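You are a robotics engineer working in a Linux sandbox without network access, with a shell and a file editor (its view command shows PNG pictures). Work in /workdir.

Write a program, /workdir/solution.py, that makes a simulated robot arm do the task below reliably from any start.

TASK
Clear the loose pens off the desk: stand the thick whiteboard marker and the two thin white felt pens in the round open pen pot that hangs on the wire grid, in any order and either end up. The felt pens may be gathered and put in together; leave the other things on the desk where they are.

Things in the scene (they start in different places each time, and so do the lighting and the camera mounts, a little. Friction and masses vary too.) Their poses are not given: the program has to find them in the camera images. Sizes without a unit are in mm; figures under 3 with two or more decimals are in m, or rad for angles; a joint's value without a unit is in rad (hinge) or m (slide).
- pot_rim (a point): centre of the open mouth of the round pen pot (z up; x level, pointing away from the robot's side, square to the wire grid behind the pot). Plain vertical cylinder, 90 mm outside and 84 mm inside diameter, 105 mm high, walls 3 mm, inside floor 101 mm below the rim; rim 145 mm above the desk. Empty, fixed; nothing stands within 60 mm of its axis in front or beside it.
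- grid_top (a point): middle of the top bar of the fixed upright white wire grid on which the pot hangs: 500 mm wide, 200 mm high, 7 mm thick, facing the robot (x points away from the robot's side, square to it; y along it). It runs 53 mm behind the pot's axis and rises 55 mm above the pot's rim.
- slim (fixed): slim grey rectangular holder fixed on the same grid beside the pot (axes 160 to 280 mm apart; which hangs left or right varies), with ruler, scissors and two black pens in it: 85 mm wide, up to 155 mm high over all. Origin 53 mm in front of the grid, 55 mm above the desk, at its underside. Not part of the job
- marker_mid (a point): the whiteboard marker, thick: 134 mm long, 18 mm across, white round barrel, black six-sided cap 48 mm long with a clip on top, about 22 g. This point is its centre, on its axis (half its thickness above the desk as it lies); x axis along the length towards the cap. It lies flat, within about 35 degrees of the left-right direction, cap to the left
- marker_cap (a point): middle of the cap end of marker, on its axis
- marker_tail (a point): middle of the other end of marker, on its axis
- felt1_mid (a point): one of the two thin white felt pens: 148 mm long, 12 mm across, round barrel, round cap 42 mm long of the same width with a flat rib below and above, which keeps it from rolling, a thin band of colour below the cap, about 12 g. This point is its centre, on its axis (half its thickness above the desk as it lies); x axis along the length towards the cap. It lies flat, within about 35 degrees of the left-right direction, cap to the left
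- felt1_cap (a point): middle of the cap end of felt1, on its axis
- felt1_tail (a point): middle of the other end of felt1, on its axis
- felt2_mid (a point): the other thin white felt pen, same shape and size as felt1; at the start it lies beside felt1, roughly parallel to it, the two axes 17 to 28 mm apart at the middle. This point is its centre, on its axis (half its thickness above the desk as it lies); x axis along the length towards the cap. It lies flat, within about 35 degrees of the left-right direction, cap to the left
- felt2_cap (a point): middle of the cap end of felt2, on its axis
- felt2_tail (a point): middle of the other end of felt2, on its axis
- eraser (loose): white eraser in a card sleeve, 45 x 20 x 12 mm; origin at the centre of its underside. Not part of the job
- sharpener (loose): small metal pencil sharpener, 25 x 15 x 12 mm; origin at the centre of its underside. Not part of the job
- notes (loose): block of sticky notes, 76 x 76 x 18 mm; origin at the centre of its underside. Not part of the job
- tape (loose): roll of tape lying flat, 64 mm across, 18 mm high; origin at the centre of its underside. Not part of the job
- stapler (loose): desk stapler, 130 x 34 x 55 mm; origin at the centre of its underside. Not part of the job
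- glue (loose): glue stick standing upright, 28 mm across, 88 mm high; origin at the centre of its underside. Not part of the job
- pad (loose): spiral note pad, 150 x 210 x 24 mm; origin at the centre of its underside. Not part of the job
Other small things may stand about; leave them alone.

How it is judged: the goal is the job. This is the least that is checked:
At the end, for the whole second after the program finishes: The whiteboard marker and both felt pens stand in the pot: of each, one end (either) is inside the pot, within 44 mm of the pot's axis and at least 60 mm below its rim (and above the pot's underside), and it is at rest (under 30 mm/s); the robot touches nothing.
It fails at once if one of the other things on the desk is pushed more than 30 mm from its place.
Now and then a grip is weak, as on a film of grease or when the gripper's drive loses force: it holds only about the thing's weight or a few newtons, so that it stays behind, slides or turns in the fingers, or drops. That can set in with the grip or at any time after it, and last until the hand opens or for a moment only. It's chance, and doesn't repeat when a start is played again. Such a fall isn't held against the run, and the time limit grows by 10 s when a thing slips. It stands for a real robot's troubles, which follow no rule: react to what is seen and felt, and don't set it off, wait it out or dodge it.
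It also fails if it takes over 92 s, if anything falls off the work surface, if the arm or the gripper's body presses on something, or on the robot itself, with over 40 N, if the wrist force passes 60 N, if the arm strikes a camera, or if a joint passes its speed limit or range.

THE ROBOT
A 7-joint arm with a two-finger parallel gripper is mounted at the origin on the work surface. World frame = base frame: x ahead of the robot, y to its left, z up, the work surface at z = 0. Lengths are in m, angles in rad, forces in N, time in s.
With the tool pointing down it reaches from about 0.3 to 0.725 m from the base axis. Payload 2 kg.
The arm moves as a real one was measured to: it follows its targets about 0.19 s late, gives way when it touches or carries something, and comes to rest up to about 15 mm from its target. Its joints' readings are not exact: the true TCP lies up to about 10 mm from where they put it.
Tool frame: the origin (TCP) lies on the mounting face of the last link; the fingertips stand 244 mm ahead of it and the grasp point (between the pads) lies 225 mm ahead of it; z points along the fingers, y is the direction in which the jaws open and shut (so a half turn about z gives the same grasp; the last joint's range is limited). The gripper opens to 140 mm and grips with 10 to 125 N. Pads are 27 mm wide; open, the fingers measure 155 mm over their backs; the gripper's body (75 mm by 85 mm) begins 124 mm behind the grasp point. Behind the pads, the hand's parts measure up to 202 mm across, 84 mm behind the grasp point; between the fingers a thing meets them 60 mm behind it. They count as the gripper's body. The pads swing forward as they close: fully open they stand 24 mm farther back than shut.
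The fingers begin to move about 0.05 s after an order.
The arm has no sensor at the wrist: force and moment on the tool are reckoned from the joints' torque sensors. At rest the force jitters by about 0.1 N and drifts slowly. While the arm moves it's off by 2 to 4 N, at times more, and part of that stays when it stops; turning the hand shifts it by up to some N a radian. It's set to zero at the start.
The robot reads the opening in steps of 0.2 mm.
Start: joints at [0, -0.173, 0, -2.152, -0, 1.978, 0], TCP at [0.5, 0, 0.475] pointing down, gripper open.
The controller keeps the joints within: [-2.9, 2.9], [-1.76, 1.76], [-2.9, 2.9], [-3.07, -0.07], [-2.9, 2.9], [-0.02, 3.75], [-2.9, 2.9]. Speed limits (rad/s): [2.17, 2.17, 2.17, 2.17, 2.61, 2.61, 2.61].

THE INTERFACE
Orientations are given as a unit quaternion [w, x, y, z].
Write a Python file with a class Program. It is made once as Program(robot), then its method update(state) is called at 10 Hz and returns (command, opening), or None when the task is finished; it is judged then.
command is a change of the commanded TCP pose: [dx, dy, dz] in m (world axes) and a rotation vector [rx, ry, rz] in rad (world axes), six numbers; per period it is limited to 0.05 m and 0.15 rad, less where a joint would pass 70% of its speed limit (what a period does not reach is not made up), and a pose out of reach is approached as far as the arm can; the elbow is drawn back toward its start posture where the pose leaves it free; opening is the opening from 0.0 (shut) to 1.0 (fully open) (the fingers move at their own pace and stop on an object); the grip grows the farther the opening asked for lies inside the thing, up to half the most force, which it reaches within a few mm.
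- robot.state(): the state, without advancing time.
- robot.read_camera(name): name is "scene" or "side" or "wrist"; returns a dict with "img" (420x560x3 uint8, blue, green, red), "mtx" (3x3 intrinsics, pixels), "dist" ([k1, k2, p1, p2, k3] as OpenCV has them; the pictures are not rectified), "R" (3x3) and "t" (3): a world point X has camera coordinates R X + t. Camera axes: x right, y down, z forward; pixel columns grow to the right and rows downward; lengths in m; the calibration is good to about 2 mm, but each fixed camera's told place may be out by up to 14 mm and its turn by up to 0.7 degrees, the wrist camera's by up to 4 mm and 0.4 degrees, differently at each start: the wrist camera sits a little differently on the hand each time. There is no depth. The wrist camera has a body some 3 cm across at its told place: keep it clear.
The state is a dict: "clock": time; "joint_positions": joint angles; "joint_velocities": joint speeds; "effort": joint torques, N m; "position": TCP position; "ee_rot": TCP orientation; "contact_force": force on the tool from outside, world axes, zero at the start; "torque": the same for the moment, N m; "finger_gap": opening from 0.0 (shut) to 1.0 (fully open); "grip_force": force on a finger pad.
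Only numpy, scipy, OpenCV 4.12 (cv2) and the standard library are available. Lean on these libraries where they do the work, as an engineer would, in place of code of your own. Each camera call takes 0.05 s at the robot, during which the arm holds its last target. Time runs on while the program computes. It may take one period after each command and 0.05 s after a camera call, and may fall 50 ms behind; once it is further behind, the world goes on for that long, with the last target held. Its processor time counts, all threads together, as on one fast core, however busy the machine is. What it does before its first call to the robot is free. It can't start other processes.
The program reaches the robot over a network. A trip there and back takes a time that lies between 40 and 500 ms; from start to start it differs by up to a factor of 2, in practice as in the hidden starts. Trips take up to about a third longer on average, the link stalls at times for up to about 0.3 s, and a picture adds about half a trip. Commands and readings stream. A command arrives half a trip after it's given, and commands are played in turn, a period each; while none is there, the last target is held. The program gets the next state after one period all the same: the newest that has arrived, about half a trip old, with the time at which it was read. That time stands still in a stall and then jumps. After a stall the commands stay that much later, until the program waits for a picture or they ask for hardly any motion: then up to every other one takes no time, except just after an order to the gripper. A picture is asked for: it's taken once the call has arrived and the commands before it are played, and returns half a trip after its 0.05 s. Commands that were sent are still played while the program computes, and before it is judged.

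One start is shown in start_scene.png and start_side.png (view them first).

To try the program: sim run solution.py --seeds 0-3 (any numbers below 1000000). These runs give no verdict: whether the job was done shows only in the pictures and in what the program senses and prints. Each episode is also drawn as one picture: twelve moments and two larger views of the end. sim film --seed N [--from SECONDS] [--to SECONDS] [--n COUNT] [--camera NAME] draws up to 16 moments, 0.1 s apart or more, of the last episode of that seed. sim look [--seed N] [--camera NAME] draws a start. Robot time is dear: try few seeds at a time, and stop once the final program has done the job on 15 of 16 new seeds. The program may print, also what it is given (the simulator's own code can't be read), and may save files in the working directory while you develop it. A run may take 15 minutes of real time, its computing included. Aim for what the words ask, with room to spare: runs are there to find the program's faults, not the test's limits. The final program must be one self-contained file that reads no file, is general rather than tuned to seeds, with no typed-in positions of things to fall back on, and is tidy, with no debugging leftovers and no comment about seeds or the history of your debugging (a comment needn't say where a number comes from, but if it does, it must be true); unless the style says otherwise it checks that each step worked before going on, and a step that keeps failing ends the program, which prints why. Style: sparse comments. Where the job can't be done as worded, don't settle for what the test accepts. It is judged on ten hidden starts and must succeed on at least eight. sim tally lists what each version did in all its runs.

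View /workdir/start_scene.png

View /workdir/start_side.png

```bash
cd /workdir; ls -la; sim --help; sim run --help; sim look --help; sim film --help; nproc; python3 -V
```

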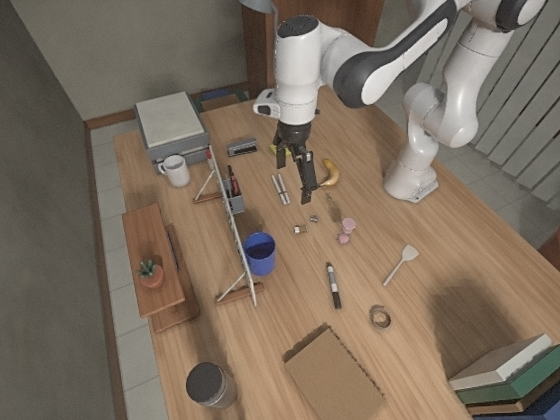

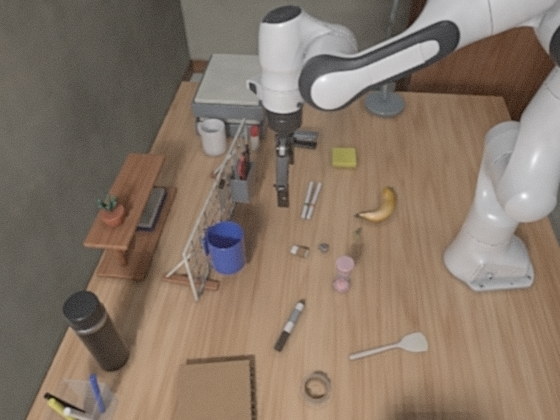

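```text
total 676
drwxr-xr-x  3 agent agent   4096 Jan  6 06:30 .
drwxr-xr-x 23 root  root    4096 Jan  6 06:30 ..
drwxr-xr-x  2 agent agent   4096 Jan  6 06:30 pics
-rw-r--r--  1 agent agent 331920 Jan  1  1970 start_scene.png
-rw-r--r--  1 agent agent 340649 Jan  1  1970 start_side.png
usage: sim [-h] {run,look,film,tally} ...

positional arguments:
  {run,look,film,tally}

options:
  -h, --help            show this help message and exit
usage: sim run [-h] [--seeds SEEDS] [--film] program

positional arguments:
  program

options:
  -h, --help     show this help message and exit
  --seeds SEEDS
  --film
usage: sim look [-h] [--seed SEED] [--camera CAMERA]

options:
  -h, --help       show this help message and exit
  --seed SEED
  --camera CAMERA
usage: sim film [-h] [--seed SEED] [--from START] [--to STOP] [--n N]
                [--camera CAMERA]

options:
  -h, --help       show this help message and exit
  --seed SEED
  --from START
  --to STOP
  --n N
  --camera CAMERA
4
Python 3.13.15
```

```bash
cd /workdir; for s in 1 2 3; do sim look --seed $s; done; sim look --seed 1 --camera wrist; ls pics; python3 -c "import cv2,scipy,numpy;print(cv2.__version__,scipy.__version__,numpy.__version__)"; pip list 2>/dev/null
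```

```text
picture: /workdir/pics/look_1.png
picture: /workdir/pics/look_2.png
picture: /workdir/pics/look_3.png
picture: /workdir/pics/look_4.png
look_1.png
look_2.png
look_3.png
look_4.png
4.12.0 1.16.1 2.3.5
```

View /workdir/pics/look_1.png

View /workdir/pics/look_2.png

View /workdir/pics/look_3.png

View /workdir/pics/look_4.png

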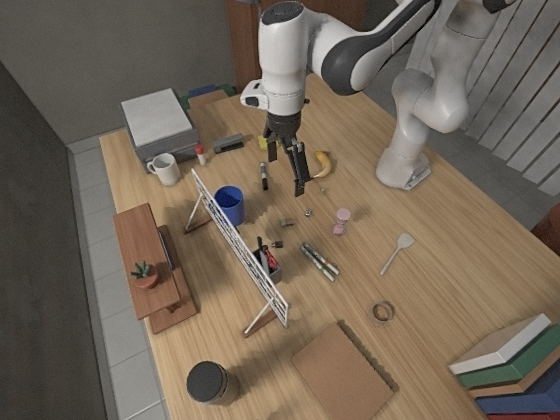

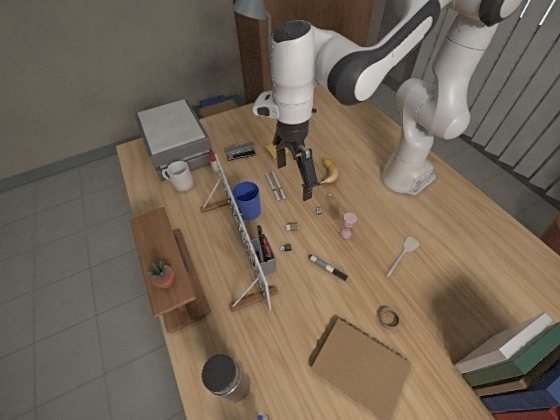

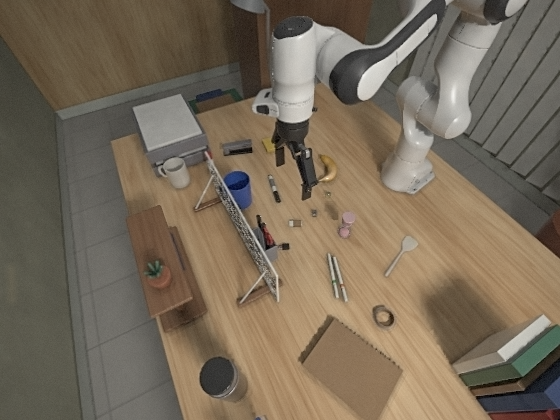

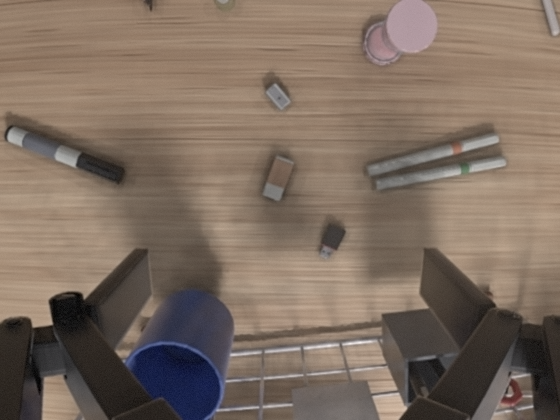

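```bash
cd /workdir; mkdir -p data; cat > probe.py <<'E'
import numpy as np, pickle, time, glob
np.set_printoptions(precision=4,suppress=True,linewidth=150)
class Program:
    def __init__(s,robot): s.r=robot; s.n=0
    def update(s,st):
        d={'st':st}
        for c in ('scene','side','wrist'):
            d[c]=s.r.read_camera(c); print(c,s.r.state()['clock'])
        k=len(glob.glob('/workdir/data/start_*.pkl'))
        pickle.dump(d,open('/workdir/data/start_%d.pkl'%time.time_ns(),'wb'))
        print(st)
        for c in ('scene','side','wrist'):
            x=d[c]; print(c,x['mtx'],x['dist'],x['R'],-np.array(x['R']).T@x['t'],sep='\n')
        return None
E
sim run probe.py --seeds 0-1; ls data pics
```

```text
seed 0: ran (2.0 s)
  peaks (forces smoothed over 0.04 s; joint_speed as a share of its limit): {'wrist_N': 0.03, 'joint_speed': 0.0}
  printed:
    scene 0.1667
    side 0.4167
    wrist 0.6417
    {'clock': 0.0, 'joint_positions': array([-0.    , -0.1702,  0.    , -2.1513, -0.    ,  1.9783,  0.    ]), 'joint_velocities': array([-0.0018, -0.0009, -0.0019, -0.0006,  0.0007,  0.0028,  0.0002]), 'effort': array([ -0.0601, -26.0813,  -0.1413,  24.0911,   0.646 ,   2.601 ,   0.11  ]), 'position': array([0.5005, 0.    , 0.4736]), 'ee_rot': array([ 0.    ,  1.    , -0.    , -0.0014]), 'contact_force': array([0., 0., 0.]), 'torque': array([-0.0043, -0.0028, -0.0065]), 'grip_force': 0.0, 'finger_gap': 1.0004214285714284}
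    scene
    [[286.8079   0.     282.6919]
     [  0.     286.8079 210.4955]
     [  0.       0.       1.    ]]
    [-0.0333  0.      0.      0.      0.    ]
    [[-0.8924  0.451   0.0128]
     [ 0.3613  0.7312 -0.5787]
     [-0.2703 -0.5118 -0.8155]]
    [0.755  0.4847 0.8746]
    side
    [[455.8348   0.     278.237 ]
     [  0.     455.8348 212.518 ]
     [  0.       0.       1.    ]]
    [0.0014 0.     0.     0.     0.    ]
    [[-0.9877 -0.1553  0.0196]
     [-0.1265  0.7186 -0.6839]
     [ 0.0921 -0.6779 -0.7294]]
    [0.4213 0.7797 0.9589]
    wrist
    [[417.6271   0.     281.886 ]
     [  0.     417.6271 208.8207]
     [  0.       0.       1.    ]]
    [-0.1223  0.      0.      0.      0.    ]
    [[-0.0001  1.      0.0014]
     [ 0.9707 -0.0002  0.2403]
     [ 0.2403  0.0014 -0.9707]]
    [ 0.419  -0.0044  0.454 ]
seed 1: ran (1.85 s)
  peaks (forces smoothed over 0.04 s; joint_speed as a share of its limit): {'wrist_N': 0.03, 'joint_speed': 0.0}
  printed:
    scene 0.125
    side 0.325
    wrist 0.5167
    {'clock': 0.0, 'joint_positions': array([ 0.    , -0.1702,  0.    , -2.1514,  0.    ,  1.9784, -0.    ]), 'joint_velocities': array([-0.0015, -0.0003,  0.0015,  0.0009,  0.0009,  0.0015,  0.0007]), 'effort': array([ -0.0516, -26.0181,  -0.1109,  24.1664,   0.7024,   2.6253,   0.109 ]), 'position': array([0.5005, 0.    , 0.4736]), 'ee_rot': array([-0.    ,  1.    ,  0.    , -0.0014]), 'contact_force': array([0., 0., 0.]), 'torque': array([ 0.0064, -0.0146,  0.0043]), 'grip_force': 0.0, 'finger_gap': 1.0004214285714284}
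    scene
    [[286.8079   0.     282.6919]
     [  0.     286.8079 210.4955]
     [  0.       0.       1.    ]]
    [-0.0333  0.      0.      0.      0.    ]
    [[-0.8791  0.4766  0.0048]
     [ 0.3875  0.7204 -0.5752]
     [-0.2776 -0.5038 -0.818 ]]
    [0.7613 0.4656 0.8286]
    side
    [[455.8348   0.     278.237 ]
     [  0.     455.8348 212.518 ]
     [  0.       0.       1.    ]]
    [0.0014 0.     0.     0.     0.    ]
    [[-0.9931 -0.117  -0.0117]
     [-0.0776  0.7267 -0.6826]
     [ 0.0883 -0.6769 -0.7307]]
    [0.4211 0.7932 0.9743]
    wrist
    [[417.6271   0.     281.886 ]
     [  0.     417.6271 208.8207]
     [  0.       0.       1.    ]]
    [-0.1223  0.      0.      0.      0.    ]
    [[-0.0001  1.      0.0014]
     [ 0.9707 -0.0002  0.2403]
     [ 0.2403  0.0014 -0.9707]]
    [ 0.419  -0.0044  0.454 ]
2 run
data:
start_1799217102212804073.pkl
start_1799217103138358325.pkl

pics:
look_1.png
look_2.png
look_3.png
look_4.png
```

```bash
cd /workdir; rm pics/*; for s in 2 3 4 5 6 7 8 9 10 11 12 13; do sim look --seed $s --camera wrist >/dev/null; done; ls pics; cat > mont.py <<'E'
import cv2,sys,numpy as np
def mont(ims,nc,out):
    ims=list(ims)
    while len(ims)%nc: ims.append(ims[0]*0)
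    cv2.imwrite(out,np.vstack([np.hstack(ims[i:i+nc]) for i in range(0,len(ims),nc)]))
if __name__=='__main__': mont([cv2.imread(f) for f in sys.argv[3:]],int(sys.argv[1]),sys.argv[2])
E
python3 mont.py 3 m.png $(ls -tr pics/look*)
```

View /workdir/m.png

```text
look_10.png
look_11.png
look_12.png
look_13.png
look_14.png
look_15.png
look_16.png
look_5.png
look_6.png
look_7.png
look_8.png
look_9.png
```

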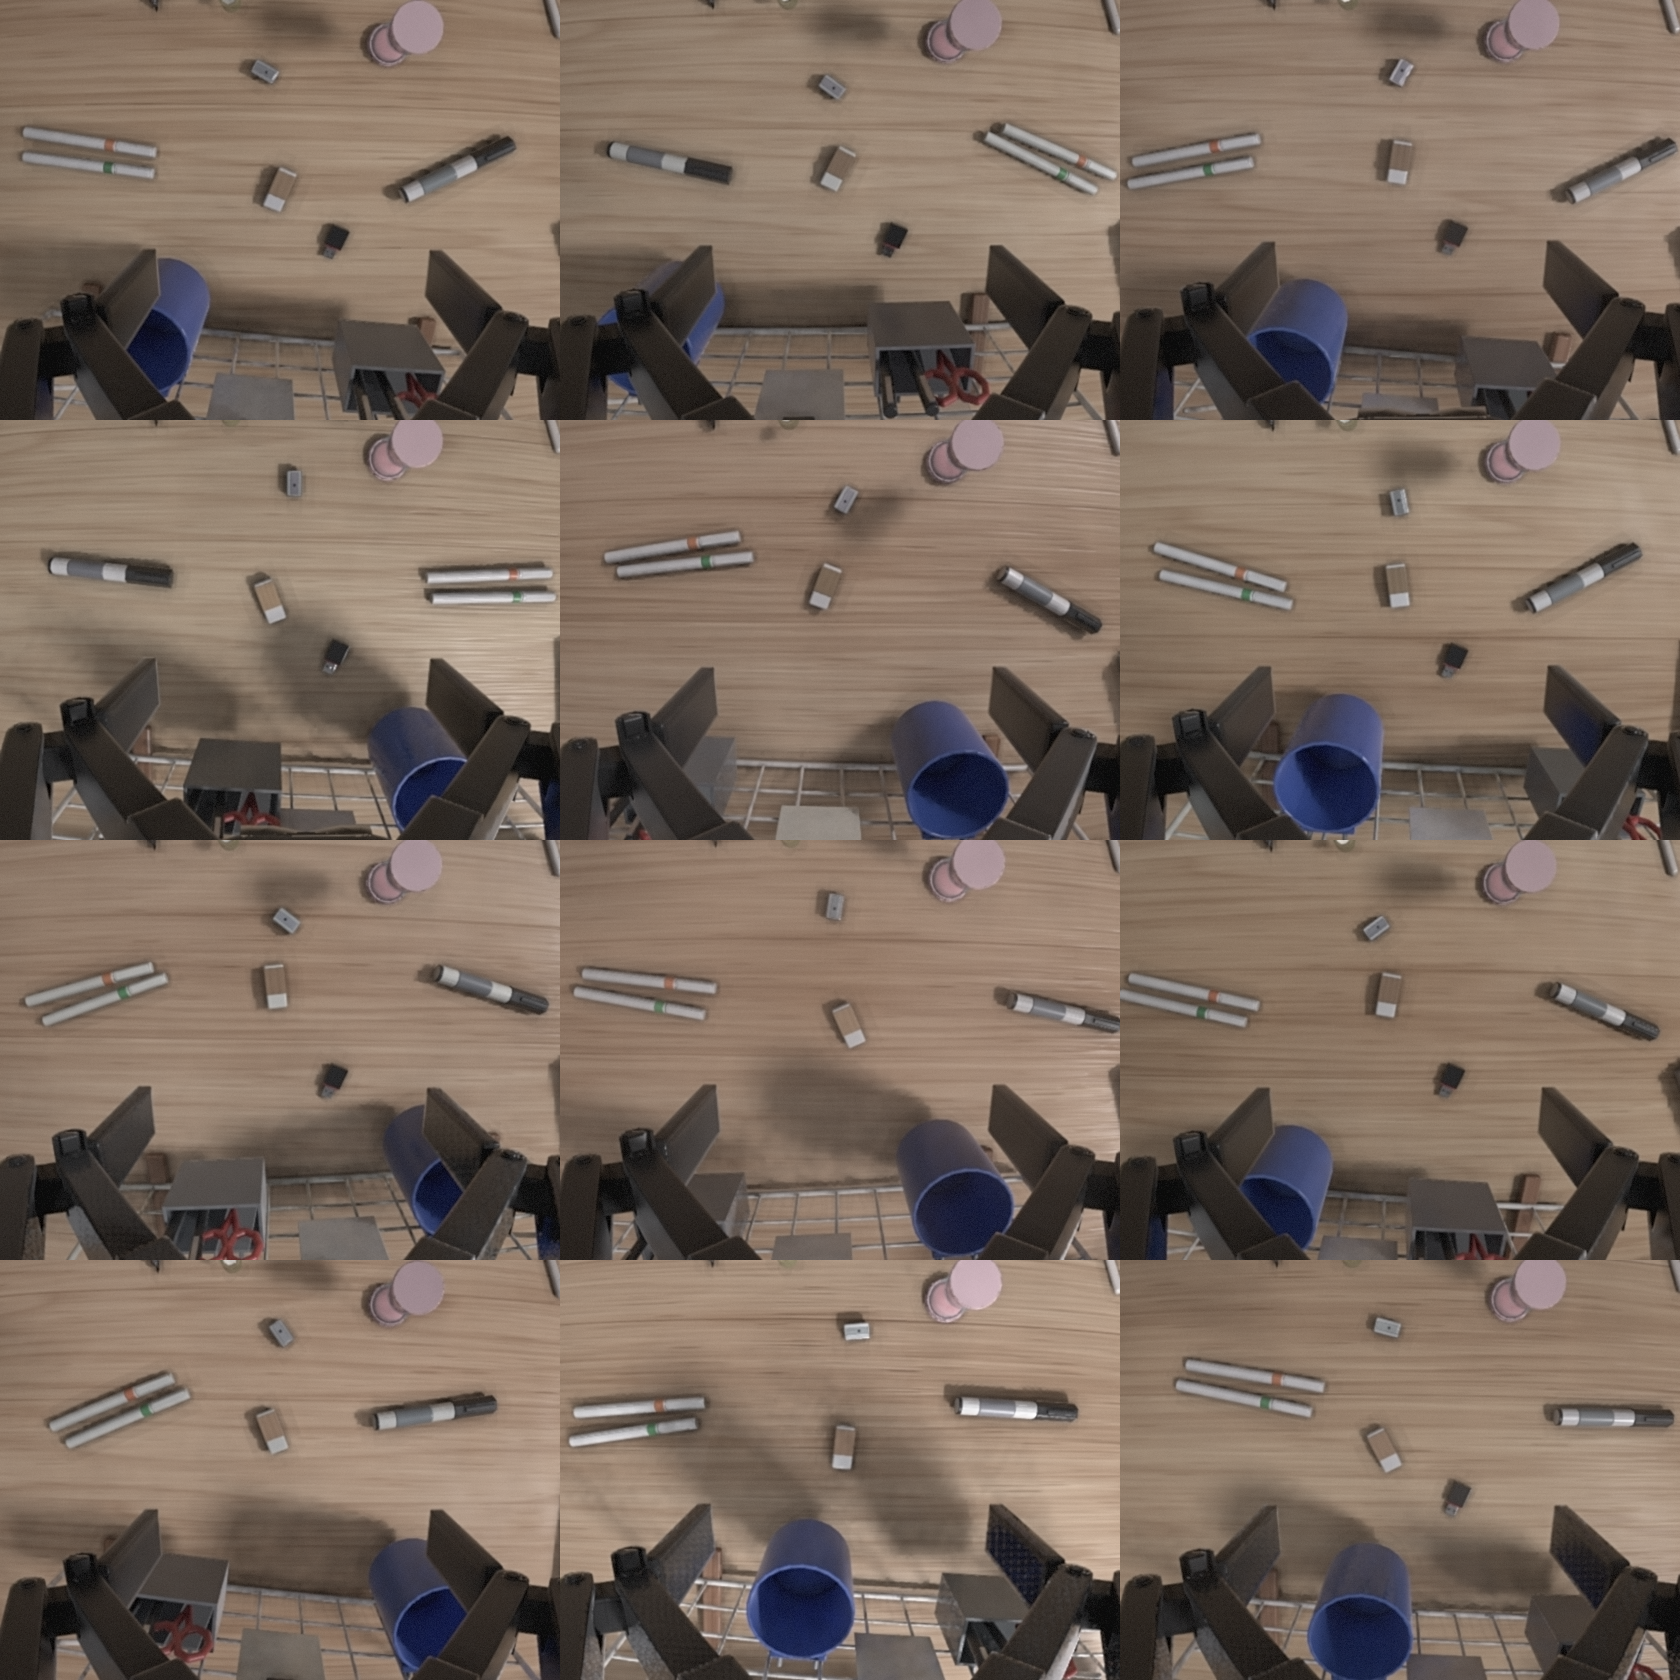

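```bash
cd /workdir; cat > probe2.py <<'E'
import numpy as np, pickle, time
from scipy.spatial.transform import Rotation as Rot
np.set_printoptions(precision=4,suppress=True,linewidth=170)
def toolR(yaw,tilt): return Rot.from_euler('ZYX',[yaw,-tilt,np.pi]).as_matrix()
class Program:
    def __init__(s,robot): s.r=robot; s.g=None; s.log=[]; s.pics=[]; s.op=1.0
    def update(s,st):
        s.s=st
        if s.g is None:
            s.p=np.array([.5,0,.475]); s.R=toolR(0,0); s.g=s.main()
        try: c=next(s.g)
        except StopIteration:
            pickle.dump((s.log,s.pics),open('/workdir/data/p2.pkl','wb')); return None
        s.log.append((st,s.p.copy(),s.R.copy(),s.op))
        return c,s.op
    def step(s,p,R):
        c=np.r_[p-s.p,Rot.from_matrix(R@s.R.T).as_rotvec()]; s.p=p; s.R=R; return c
    def meas(s):
        R=Rot.from_quat(s.s['ee_rot'],scalar_first=True).as_matrix(); return s.s['position'],R
    def move(s,g,R,T,hold=8):
        g0=s.p+s.R[:,2]*.225; R0=s.R; rv=Rot.from_matrix(R@R0.T).as_rotvec(); n=int(T*10)
        for i in range(1,n+1):
            u=i/n; u=u*u*(3-2*u); Ri=Rot.from_rotvec(rv*u).as_matrix()@R0
            yield s.step(g0+(np.array(g)-g0)*u-Ri[:,2]*.225,Ri)
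        for i in range(hold):
            yield np.zeros(6)
            if i in (2,4,7): s.rep(i)
    def rep(s,t):
        p,R=s.meas()
        print(t,'t%.2f'%s.s['clock'],'err',((p+R[:,2]*.225-s.p-s.R[:,2]*.225)*1e3).round(1),'rot',np.degrees(Rot.from_matrix(R@s.R.T).as_rotvec()).round(1),'F',s.s['contact_force'].round(1),'gz%.4f'%(p+R[:,2]*.225)[2], 'gap %.1f'%(s.s['finger_gap']*140))
    def pic(s,n):
        s.pics.append((n,s.r.read_camera('wrist'),s.r.read_camera('side'),s.r.state())); print(n,s.s['joint_positions'])
    def main(s):
        yield from s.move([.5,0,.36],toolR(0,0),1); s.pic('high')
        s.op=.45
        yield from s.move([.5,-.19,.14],toolR(-np.pi/2,np.radians(30)),2.2); s.pic('pre')
        yield from s.move([.53,-.19,.05],toolR(-np.pi/2,np.radians(30)),1); s.pic('low')
        for i in range(30):
            yield s.step(s.p-[0,0,.002],s.R); s.rep('d')
            if s.s['contact_force'][2]>15: break
        for i in range(5): yield np.zeros(6); s.rep('h')
        for i in range(14): yield s.step(s.p+[0,0,.001],s.R); s.rep('u')
        yield from s.move([.5,-.19,.14],toolR(-np.pi/2,np.radians(30)),1)
        s.op=.1
        for i in range(8): yield np.zeros(6); s.rep('c')
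        yield from s.move([.56,0,.27],toolR(0,np.radians(50)),2.2); s.pic('ins')
        for d in ([.005,0,0],[0,.005,0],[0,0,.005],[-.005,-.005,-.005]):
            yield from s.move(s.p+s.R[:,2]*.225+d,s.R,.2)
        s.op=1
        yield from s.move([.5,.19,.14],toolR(np.pi/2,np.radians(30)),2.2); s.pic('pre2')
E
sim run probe2.py --seeds 2
```

```text
seed 2: ran (25.99 s)
  peaks (forces smoothed over 0.04 s; joint_speed as a share of its limit): {'wrist_N': 24.91, 'joint_speed': 0.66}
  printed:
    2 t1.27 err [ 2.5 -0.  -7. ] rot [-0.  -0.7 -0. ] F [0.7 1.1 0.2] gz0.3530 gap 140.1
    4 t1.47 err [ 1.8  0.  -4.9] rot [-0.  -0.6  0. ] F [ 1.3 -0.3 -0.7] gz0.3551 gap 140.1
    7 t1.77 err [ 1.5 -0.  -5. ] rot [-0.  -0.5 -0. ] F [ 0.7 -0.4 -0.7] gz0.3550 gap 140.1
    high [-0.     -0.1984 -0.     -1.912  -0.      1.7229 -0.    ]
    2 t4.67 err [-8.4  5.  -4.7] rot [0.8 1.2 0.6] F [-1.7 -0.9  1.6] gz0.1353 gap 63.1
    4 t4.73 err [-8.   4.3 -4.7] rot [0.8 1.1 0.4] F [-0.9 -0.4  1.6] gz0.1353 gap 63.1
    7 t5.17 err [-7.3  2.4 -3.7] rot [0.8 0.9 0.1] F [-0.9 -0.5  0.5] gz0.1363 gap 63.1
    pre [-0.2546  0.0036  0.1314 -2.3344 -0.6849  2.265   1.9084]
    2 t6.88 err [-26.8  -8.8   4.7] rot [-0.2  2.2 -1.4] F [-9.8 -2.4  6.9] gz0.0547 gap 62.9
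    4 t7.09 err [-26.9  -9.3   4.6] rot [-0.4  2.3 -1.4] F [-10.7  -3.    5.9] gz0.0546 gap 62.9
    7 t7.38 err [-26.8  -9.7   4.9] rot [-0.5  2.3 -1.3] F [-12.2  -1.6   6.2] gz0.0549 gap 62.9
    low [-0.1553  0.2217  0.0093 -2.279  -0.8052  2.3543  2.0611]
    d t7.83 err [-26.8 -10.    7.2] rot [-0.7  2.3 -1.3] F [-12.9  -1.8   5.6] gz0.0552 gap 62.9
    d t7.92 err [-26.8 -10.1   9.2] rot [-0.7  2.3 -1.2] F [-13.2  -1.8   6.2] gz0.0552 gap 62.9
    d t8.03 err [-26.7 -10.2  11. ] rot [-0.8  2.3 -1.2] F [-13.6  -1.9   7.7] gz0.0550 gap 62.9
    d t8.12 err [-26.7 -10.5  12.6] rot [-0.8  2.3 -1.3] F [-13.4  -2.1   8.4] gz0.0546 gap 62.9
    d t8.22 err [-26.7 -10.9  13.7] rot [-0.7  2.2 -1.4] F [-13.3  -2.6   7.8] gz0.0537 gap 62.9
    d t8.31 err [-26.7 -11.4  14.4] rot [-0.7  2.2 -1.5] F [-13.1  -3.1   7.1] gz0.0524 gap 62.9
    d t8.42 err [-26.9 -12.   14.5] rot [-0.6  2.1 -1.6] F [-11.5  -4.2   7.5] gz0.0505 gap 62.9
    d t8.53 err [-27.4 -12.5  13.6] rot [-0.5  2.2 -1.7] F [-14.3  -4.   11.6] gz0.0476 gap 62.9
    d t8.62 err [-27.4 -12.6  15.1] rot [-0.5  2.1 -1.8] F [-14.4  -4.9   9.2] gz0.0471 gap 62.9
    d t8.72 err [-27.4 -12.7  17.1] rot [-0.6  2.1 -1.9] F [-15.3  -4.5  10.4] gz0.0471 gap 62.9
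    d t8.82 err [-27.4 -12.8  19.1] rot [-0.7  2.  -1.9] F [-16.   -4.4  11.9] gz0.0471 gap 62.9
    d t8.91 err [-27.4 -12.9  21.1] rot [-0.7  2.  -2. ] F [-17.1  -3.8  13. ] gz0.0471 gap 62.9
    d t9.02 err [-27.4 -13.   23.1] rot [-0.8  2.  -2. ] F [-17.7  -3.5  14.2] gz0.0471 gap 62.9
    d t9.12 err [-27.2 -13.1  25.1] rot [-0.9  1.9 -2.1] F [-18.3  -3.2  15.2] gz0.0471 gap 62.9
    h t9.22 err [-27.1 -13.1  25. ] rot [-1.   1.8 -2.1] F [-19.2  -3.5  16. ] gz0.0470 gap 62.9
    h t9.32 err [-27.  -13.2  25. ] rot [-1.   1.7 -2.1] F [-20.3  -3.1  17.4] gz0.0470 gap 62.9
    h t9.43 err [-26.9 -13.2  24.9] rot [-1.1  1.6 -2.1] F [-20.2  -3.   17.7] gz0.0469 gap 62.9
    h t9.53 err [-26.8 -13.3  24.9] rot [-1.1  1.6 -2.1] F [-20.5  -3.4  17.8] gz0.0469 gap 62.9
    h t9.62 err [-26.8 -13.3  25. ] rot [-1.1  1.6 -2.1] F [-20.6  -3.   18. ] gz0.0470 gap 62.9
    u t9.62 err [-26.8 -13.3  24. ] rot [-1.1  1.6 -2.1] F [-20.6  -3.   18. ] gz0.0470 gap 62.9
    u t9.82 err [-26.7 -13.5  23. ] rot [-1.1  1.6 -2.1] F [-20.5  -2.8  18. ] gz0.0470 gap 62.9
    u t9.92 err [-26.7 -13.5  22. ] rot [-1.2  1.5 -2.1] F [-20.3  -3.1  17.1] gz0.0470 gap 62.9
    u t10.03 err [-26.7 -13.6  21. ] rot [-1.2  1.5 -2.1] F [-19.9  -2.8  16.5] gz0.0470 gap 62.9
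    u t10.12 err [-26.7 -13.6  20.1] rot [-1.2  1.5 -2. ] F [-19.4  -3.2  15.6] gz0.0471 gap 62.9
    u t10.22 err [-26.6 -13.7  19.2] rot [-1.2  1.5 -2. ] F [-19.   -3.2  14.8] gz0.0472 gap 62.9
    u t10.32 err [-26.6 -13.7  18.2] rot [-1.3  1.6 -2. ] F [-18.7  -3.3  14. ] gz0.0472 gap 62.9
    u t10.43 err [-26.6 -13.8  17.3] rot [-1.3  1.6 -2. ] F [-18.6  -3.4  13.6] gz0.0473 gap 62.9
    u t10.53 err [-26.6 -13.8  16.3] rot [-1.3  1.6 -2. ] F [-18.7  -3.5  12.8] gz0.0473 gap 62.9
    u t10.62 err [-26.6 -13.9  15.4] rot [-1.4  1.6 -2. ] F [-18.2  -3.5  12.5] gz0.0474 gap 62.9
    u t10.71 err [-26.6 -13.9  14.4] rot [-1.4  1.6 -2. ] F [-17.5  -3.3  11.9] gz0.0474 gap 62.9
    u t10.82 err [-26.6 -14.   13.5] rot [-1.4  1.6 -2. ] F [-17.5  -3.7  11.4] gz0.0475 gap 62.9
    u t10.93 err [-26.6 -14.   12.6] rot [-1.4  1.6 -2. ] F [-17.3  -4.1  10.7] gz0.0476 gap 62.9
    u t11.03 err [-26.6 -14.1  11.6] rot [-1.4  1.6 -2. ] F [-17.   -4.2  10.4] gz0.0476 gap 62.9
    2 t12.32 err [11.2 -5.2 -3.9] rot [-0.8 -0.9 -0.3] F [-1.3 -2.1  0.6] gz0.1361 gap 63.1
    4 t12.52 err [ 8.2 -3.9 -3.5] rot [-0.7 -0.8 -0.2] F [-0.4 -1.7 -0.2] gz0.1365 gap 63.1
    7 t12.82 err [ 7.1 -2.4 -4.8] rot [-0.7 -0.6 -0. ] F [-2.3 -2.3  1. ] gz0.1352 gap 63.1
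    c t12.93 err [ 7.1 -2.5 -4.8] rot [-0.7 -0.6 -0. ] F [-2.3 -2.5  1.1] gz0.1352 gap 63.1
    c t13.03 err [ 7.1 -2.5 -4.8] rot [-0.7 -0.6 -0.1] F [-2.1 -2.2  1.1] gz0.1352 gap 63.1
    c t13.12 err [ 7.1 -2.6 -4.9] rot [-0.7 -0.6 -0.1] F [-2.1 -2.2  0.8] gz0.1351 gap 40.6
    c t13.22 err [ 7.1 -2.6 -4.8] rot [-0.7 -0.6 -0.1] F [-2.3 -2.3  1. ] gz0.1352 gap 16.1
    c t13.32 err [ 7.1 -2.6 -4.9] rot [-0.7 -0.6 -0.1] F [-2.2 -2.5  1. ] gz0.1351 gap 14.1
    c t13.42 err [ 7.1 -2.5 -4.9] rot [-0.7 -0.6 -0.1] F [-2.4 -2.6  1. ] gz0.1351 gap 14.1
    c t13.53 err [ 7.1 -2.5 -4.9] rot [-0.7 -0.6 -0.1] F [-2.4 -2.5  1.2] gz0.1351 gap 14.1
    c t13.61 err [ 7.1 -2.5 -4.9] rot [-0.7 -0.6 -0.1] F [-2.4 -2.4  0.9] gz0.1351 gap 14.1
    2 t16.12 err [ 0.9 -6.6 -3.3] rot [-0.2  0.5 -1.7] F [-1.6 -1.2  1.1] gz0.2667 gap 14.1
    4 t16.32 err [ 1.4 -4.9 -3.2] rot [-0.3  0.5 -1. ] F [ 0.  -1.7  0.3] gz0.2668 gap 14.1
    7 t16.62 err [ 1.9 -3.3 -4.5] rot [-0.1  0.7 -0.7] F [-1.  -0.6  0.6] gz0.2655 gap 14.1
    ins [-0.0859 -0.3984 -0.1543 -2.75   -1.1389  3.2763  0.9462]
    2 t17.64 err [ 0.3 -0.6 -3.6] rot [-0.   0.8 -0.5] F [-0.9 -1.6 -0.6] gz0.2664 gap 14.1
    4 t17.85 err [ 1.  -0.6 -3.8] rot [-0.   0.8 -0.5] F [-1.2 -1.5  0.2] gz0.2662 gap 14.1
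    7 t18.14 err [ 1.2 -1.  -4.8] rot [ 0.   0.9 -0.5] F [-1.  -1.   1.1] gz0.2652 gap 14.1
    2 t18.64 err [ 2.   0.4 -6. ] rot [ 0.2  1.1 -0.3] F [-1.3 -0.8  0.5] gz0.2640 gap 14.1
    4 t18.83 err [ 2.2  1.  -6.4] rot [ 0.2  1.1 -0.3] F [-0.8 -0.9  1.2] gz0.2636 gap 14.1
    7 t19.14 err [ 2.4 -0.2 -6.8] rot [ 0.2  1.1 -0.3] F [-1.4  0.   0.5] gz0.2632 gap 14.1
    2 t19.64 err [  3.2  -2.  -10.4] rot [ 0.1  1.  -0.4] F [-2.6  0.1  0.2] gz0.2646 gap 14.1
    4 t19.85 err [ 4.4 -0.7 -6.2] rot [ 0.1  0.6 -0.3] F [-1.2 -0.9 -0.2] gz0.2688 gap 14.1
    7 t20.15 err [ 4.2 -1.2 -5.9] rot [ 0.2  0.6 -0.3] F [-1.2 -0.7 -1.1] gz0.2691 gap 14.1
    2 t20.64 err [ 7.2  2.  -3.5] rot [ 0.1  0.8 -0.3] F [-0.4 -0.6  0.2] gz0.2665 gap 14.1
    4 t20.85 err [ 3.5  0.5 -7.7] rot [ 0.   1.2 -0.4] F [-0.9 -1.   0.6] gz0.2623 gap 14.1
    7 t21.13 err [ 2.9 -1.3 -7.5] rot [-0.   1.2 -0.5] F [-0.7  1.   0.4] gz0.2625 gap 14.1
    2 t23.65 err [-2.4  0.6 -0.6] rot [ 0.5 -0.4 -2.3] F [-0.2  0.8 -0. ] gz0.1394 gap 140.1
    4 t23.85 err [-1.8  3.1 -1.3] rot [ 0.5 -0.3 -1. ] F [-1.1 -0.8  2.2] gz0.1387 gap 140.1
    7 t24.13 err [-1.8  2.3 -1.3] rot [ 0.5 -0.2 -0.7] F [-0.5  0.8  2.4] gz0.1387 gap 140.1
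    pre2 [ 1.7098 -0.6881 -1.5575 -2.3789 -0.2522  2.4421 -1.2463]
seed 2 drawn, picture: /workdir/pics/film_3_2.png
1 run
```

View /workdir/pics/film_3_2.png

```bash
cd /workdir; python3 -c "
import pickle,cv2
from mont import mont
l,p=pickle.load(open('data/p2.pkl','rb'))
mont([x[1]['img'] for x in p]+[p[2][2]['img'],p[3][2]['img'],p[4][2]['img']],3,'m.png')"
```

View /workdir/m.png

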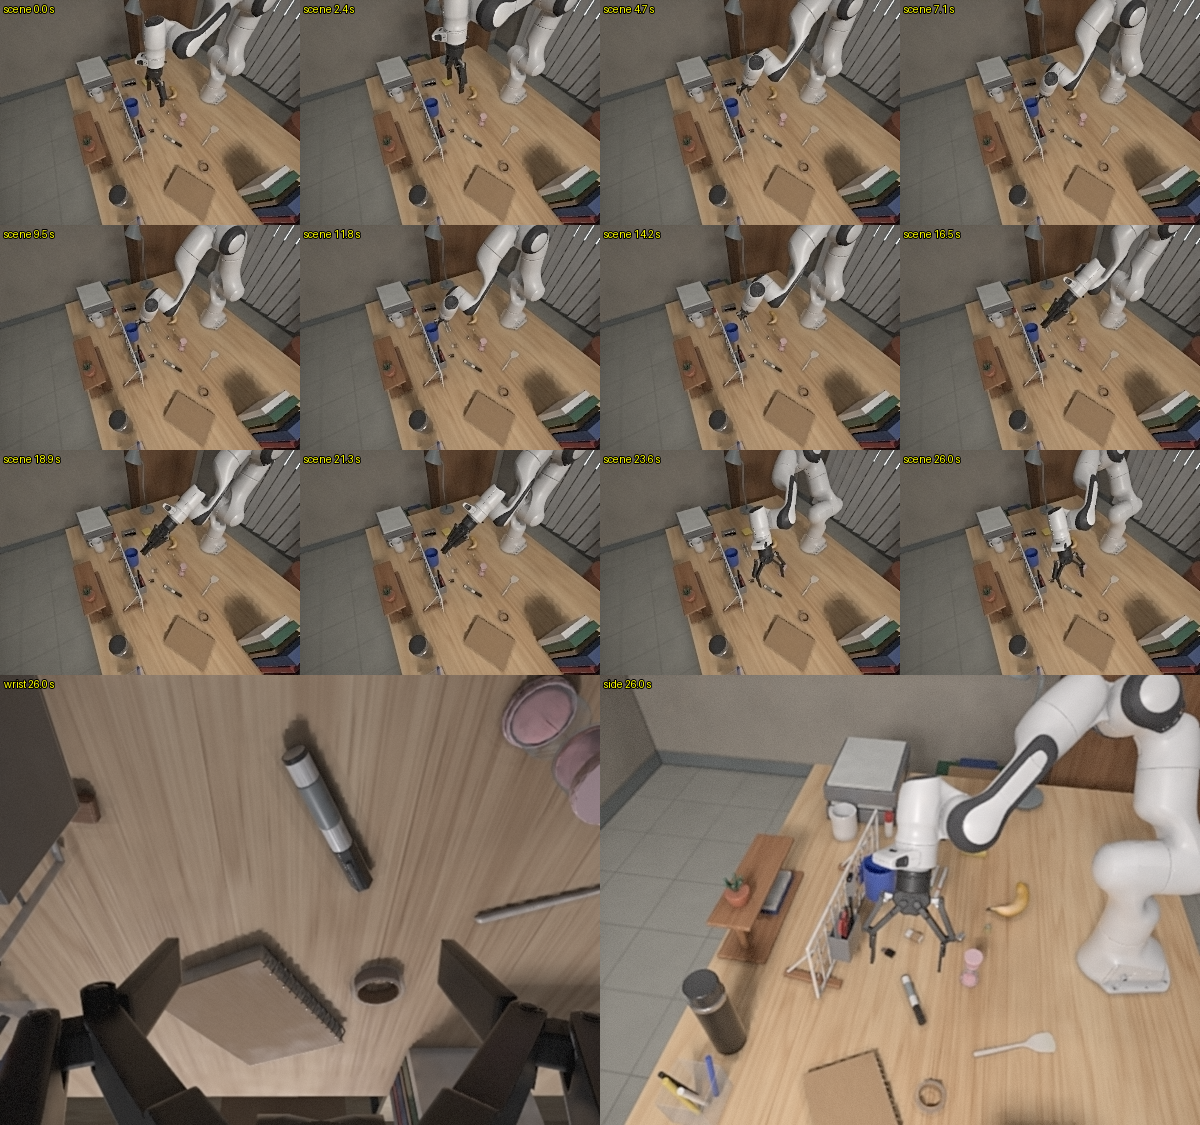

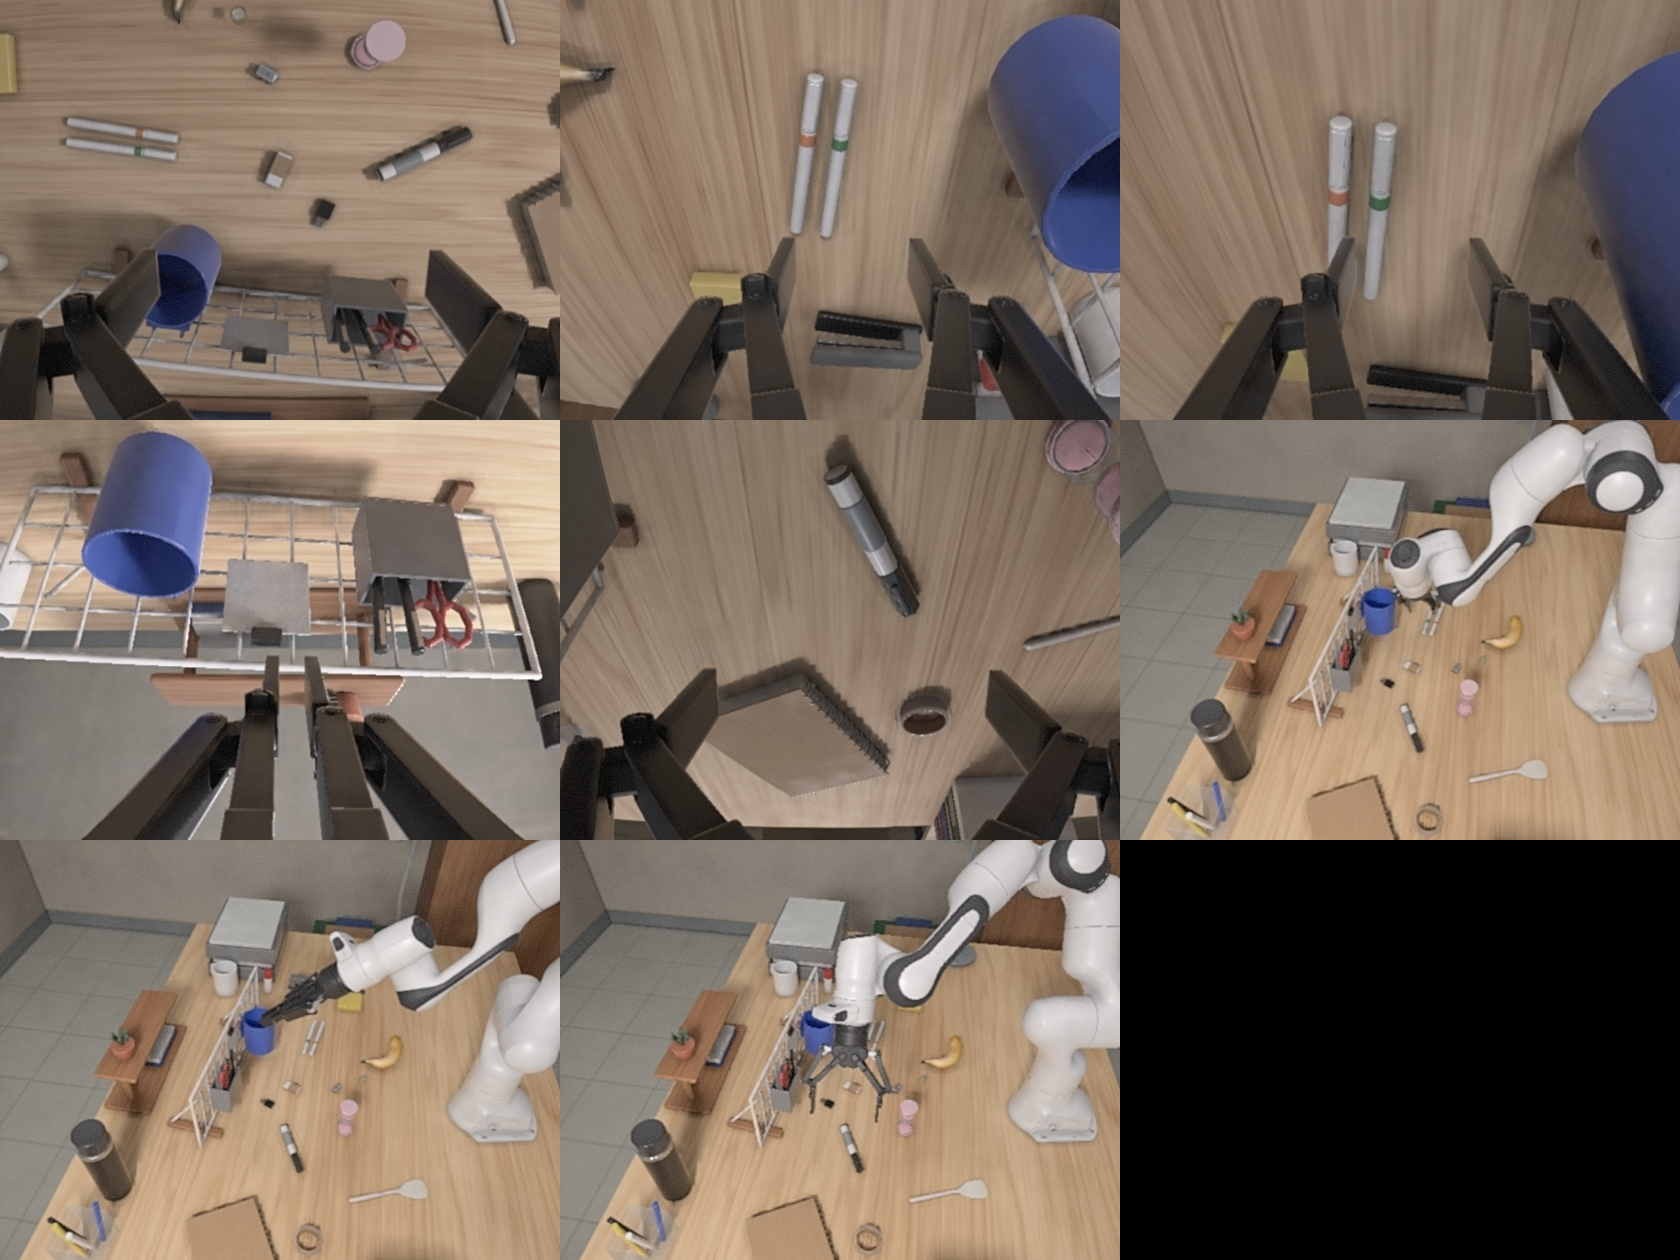

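```bash
cd /workdir; cat > kin.py <<'E'
import numpy as np, pickle
from scipy.spatial.transform import Rotation as Rot
np.set_printoptions(precision=2,suppress=True,linewidth=170)
DH=[(0,.333,0),(0,0,-np.pi/2),(0,.316,np.pi/2),(.0825,0,np.pi/2),(-.0825,.384,-np.pi/2),(0,0,np.pi/2),(.088,.107,np.pi/2)]
Q0=np.array([0,-.173,0,-2.152,0,1.978,0])
def fk(q):
    T=np.eye(4);Z=[];O=[]
    for (a,d,al),t in zip(DH,q):
        c,s,ca,sa=np.cos(t),np.sin(t),np.cos(al),np.sin(al)
        T=T@np.array([[c,-s,0,a],[s*ca,c*ca,-sa,-sa*d],[s*sa,c*sa,ca,ca*d],[0,0,0,1]]);Z.append(T[:3,2]);O.append(T[:3,3])
    Z=np.array(Z);O=np.array(O)
    return T[:3,3],T[:3,:3],np.vstack([np.cross(Z,T[:3,3]-O).T,Z.T])
def ik(q,p,R,k=.05,n=3):
    for i in range(n):
        p0,R0,J=fk(q);e=np.r_[p-p0,Rot.from_matrix(R@R0.T).as_rotvec()]
        Ji=J.T@np.linalg.inv(J@J.T+1e-4*np.eye(6))
        q=q+Ji@e+(np.eye(7)-Ji@J)@(Q0-q)*k/n
    return q
def toolR(yaw,tilt): return Rot.from_euler('ZYX',[yaw,-tilt,np.pi]).as_matrix()
if __name__=='__main__':
    l,p=pickle.load(open('data/p2.pkl','rb'))
    print(fk(l[50][0]['joint_positions'])[0]*1e3,l[50][0]['position']*1e3)
    for k in (0,.01,.02,.05,.1,.2,.5):
        q=Q0.copy();Q=[]
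        for st,P,R,o in l: q=ik(q,P,R,k);Q.append(q)
        M=np.array([x[0]['joint_positions'] for x in l]);Q=np.array(Q)
        print(k,np.abs(Q[:-3]-M[3:]).mean(0),Q[-1],Q[-40])
    print(M[-1],M[-37]); print(M[110::5])
E
python3 kin.py
```

```text
[495.58 -77.61 332.6 ] [495.58 -77.6  332.63]
0 [0.13 0.06 0.14 0.06 0.19 0.05 0.15] [ 1.74 -1.09 -1.54 -2.32 -0.76  2.24 -0.91] [-0.03 -0.41 -0.21 -2.73 -1.25  3.26  1.04]
0.01 [0.05 0.05 0.06 0.05 0.14 0.05 0.11] [ 1.73 -0.98 -1.55 -2.33 -0.64  2.3  -0.99] [-0.08 -0.42 -0.14 -2.78 -1.    3.28  0.82]
0.02 [0.05 0.05 0.05 0.04 0.07 0.05 0.07] [ 1.73 -0.86 -1.56 -2.34 -0.5   2.36 -1.08] [-0.08 -0.43 -0.09 -2.82 -0.72  3.29  0.58]
0.05 [0.09 0.04 0.09 0.04 0.12 0.05 0.12] [ 1.72 -0.73 -1.56 -2.36 -0.32  2.41 -1.21] [-0.03 -0.45 -0.01 -2.87 -0.21  3.3   0.17]
0.1 [0.12 0.05 0.12 0.05 0.2  0.06 0.19] [ 1.72 -0.74 -1.56 -2.35 -0.33  2.4  -1.2 ] [-0.01 -0.45  0.01 -2.87 -0.02  3.3   0.02]
0.2 [0.14 0.05 0.14 0.05 0.25 0.06 0.23] [ 1.72 -0.78 -1.56 -2.35 -0.39  2.39 -1.16] [-0.01 -0.45  0.01 -2.87  0.    3.3   0.  ]
0.5 [0.16 0.05 0.15 0.05 0.29 0.06 0.26] [ 1.73 -0.81 -1.56 -2.35 -0.43  2.38 -1.13] [-0.01 -0.45  0.01 -2.87  0.    3.3   0.  ]
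[ 1.71 -0.69 -1.56 -2.38 -0.26  2.44 -1.24] [-0.08 -0.41 -0.05 -2.82 -0.56  3.29  0.47]
[[-0.02  0.09 -0.11 -2.29 -0.74  2.31  1.98]
 [-0.02  0.03 -0.1  -2.31 -0.73  2.28  1.96]
 [-0.03  0.03 -0.09 -2.31 -0.73  2.28  1.96]
 [-0.04  0.03 -0.08 -2.31 -0.73  2.28  1.96]
 [-0.05  0.03 -0.07 -2.32 -0.73  2.28  1.94]
 [-0.05 -0.1  -0.02 -2.45 -0.86  2.42  1.85]
 [-0.05 -0.3  -0.01 -2.64 -1.1   2.71  1.66]
 [-0.11 -0.4  -0.08 -2.71 -1.31  3.09  1.39]
 [-0.09 -0.4  -0.16 -2.72 -1.3   3.26  1.11]
 [-0.09 -0.4  -0.15 -2.75 -1.14  3.28  0.95]
 [-0.09 -0.4  -0.12 -2.77 -0.97  3.28  0.8 ]
 [-0.09 -0.4  -0.11 -2.79 -0.85  3.28  0.7 ]
 [-0.09 -0.4  -0.07 -2.8  -0.76  3.29  0.63]
 [-0.09 -0.4  -0.06 -2.81 -0.69  3.29  0.58]
 [-0.09 -0.4  -0.05 -2.81 -0.65  3.29  0.54]
 [-0.08 -0.41 -0.05 -2.82 -0.59  3.29  0.49]
 [-0.08 -0.41 -0.05 -2.83 -0.55  3.29  0.45]
 [-0.08 -0.42 -0.05 -2.84 -0.52  3.29  0.42]
 [-0.06 -0.42 -0.07 -2.84 -0.5   3.29  0.38]
 [ 0.43 -0.45 -0.59 -2.85 -0.54  3.25  0.09]
 [ 1.   -0.64 -1.12 -2.76 -0.53  2.96 -0.45]
 [ 1.41 -0.73 -1.39 -2.56 -0.39  2.63 -0.94]
 [ 1.69 -0.72 -1.54 -2.4  -0.31  2.45 -1.18]]
```

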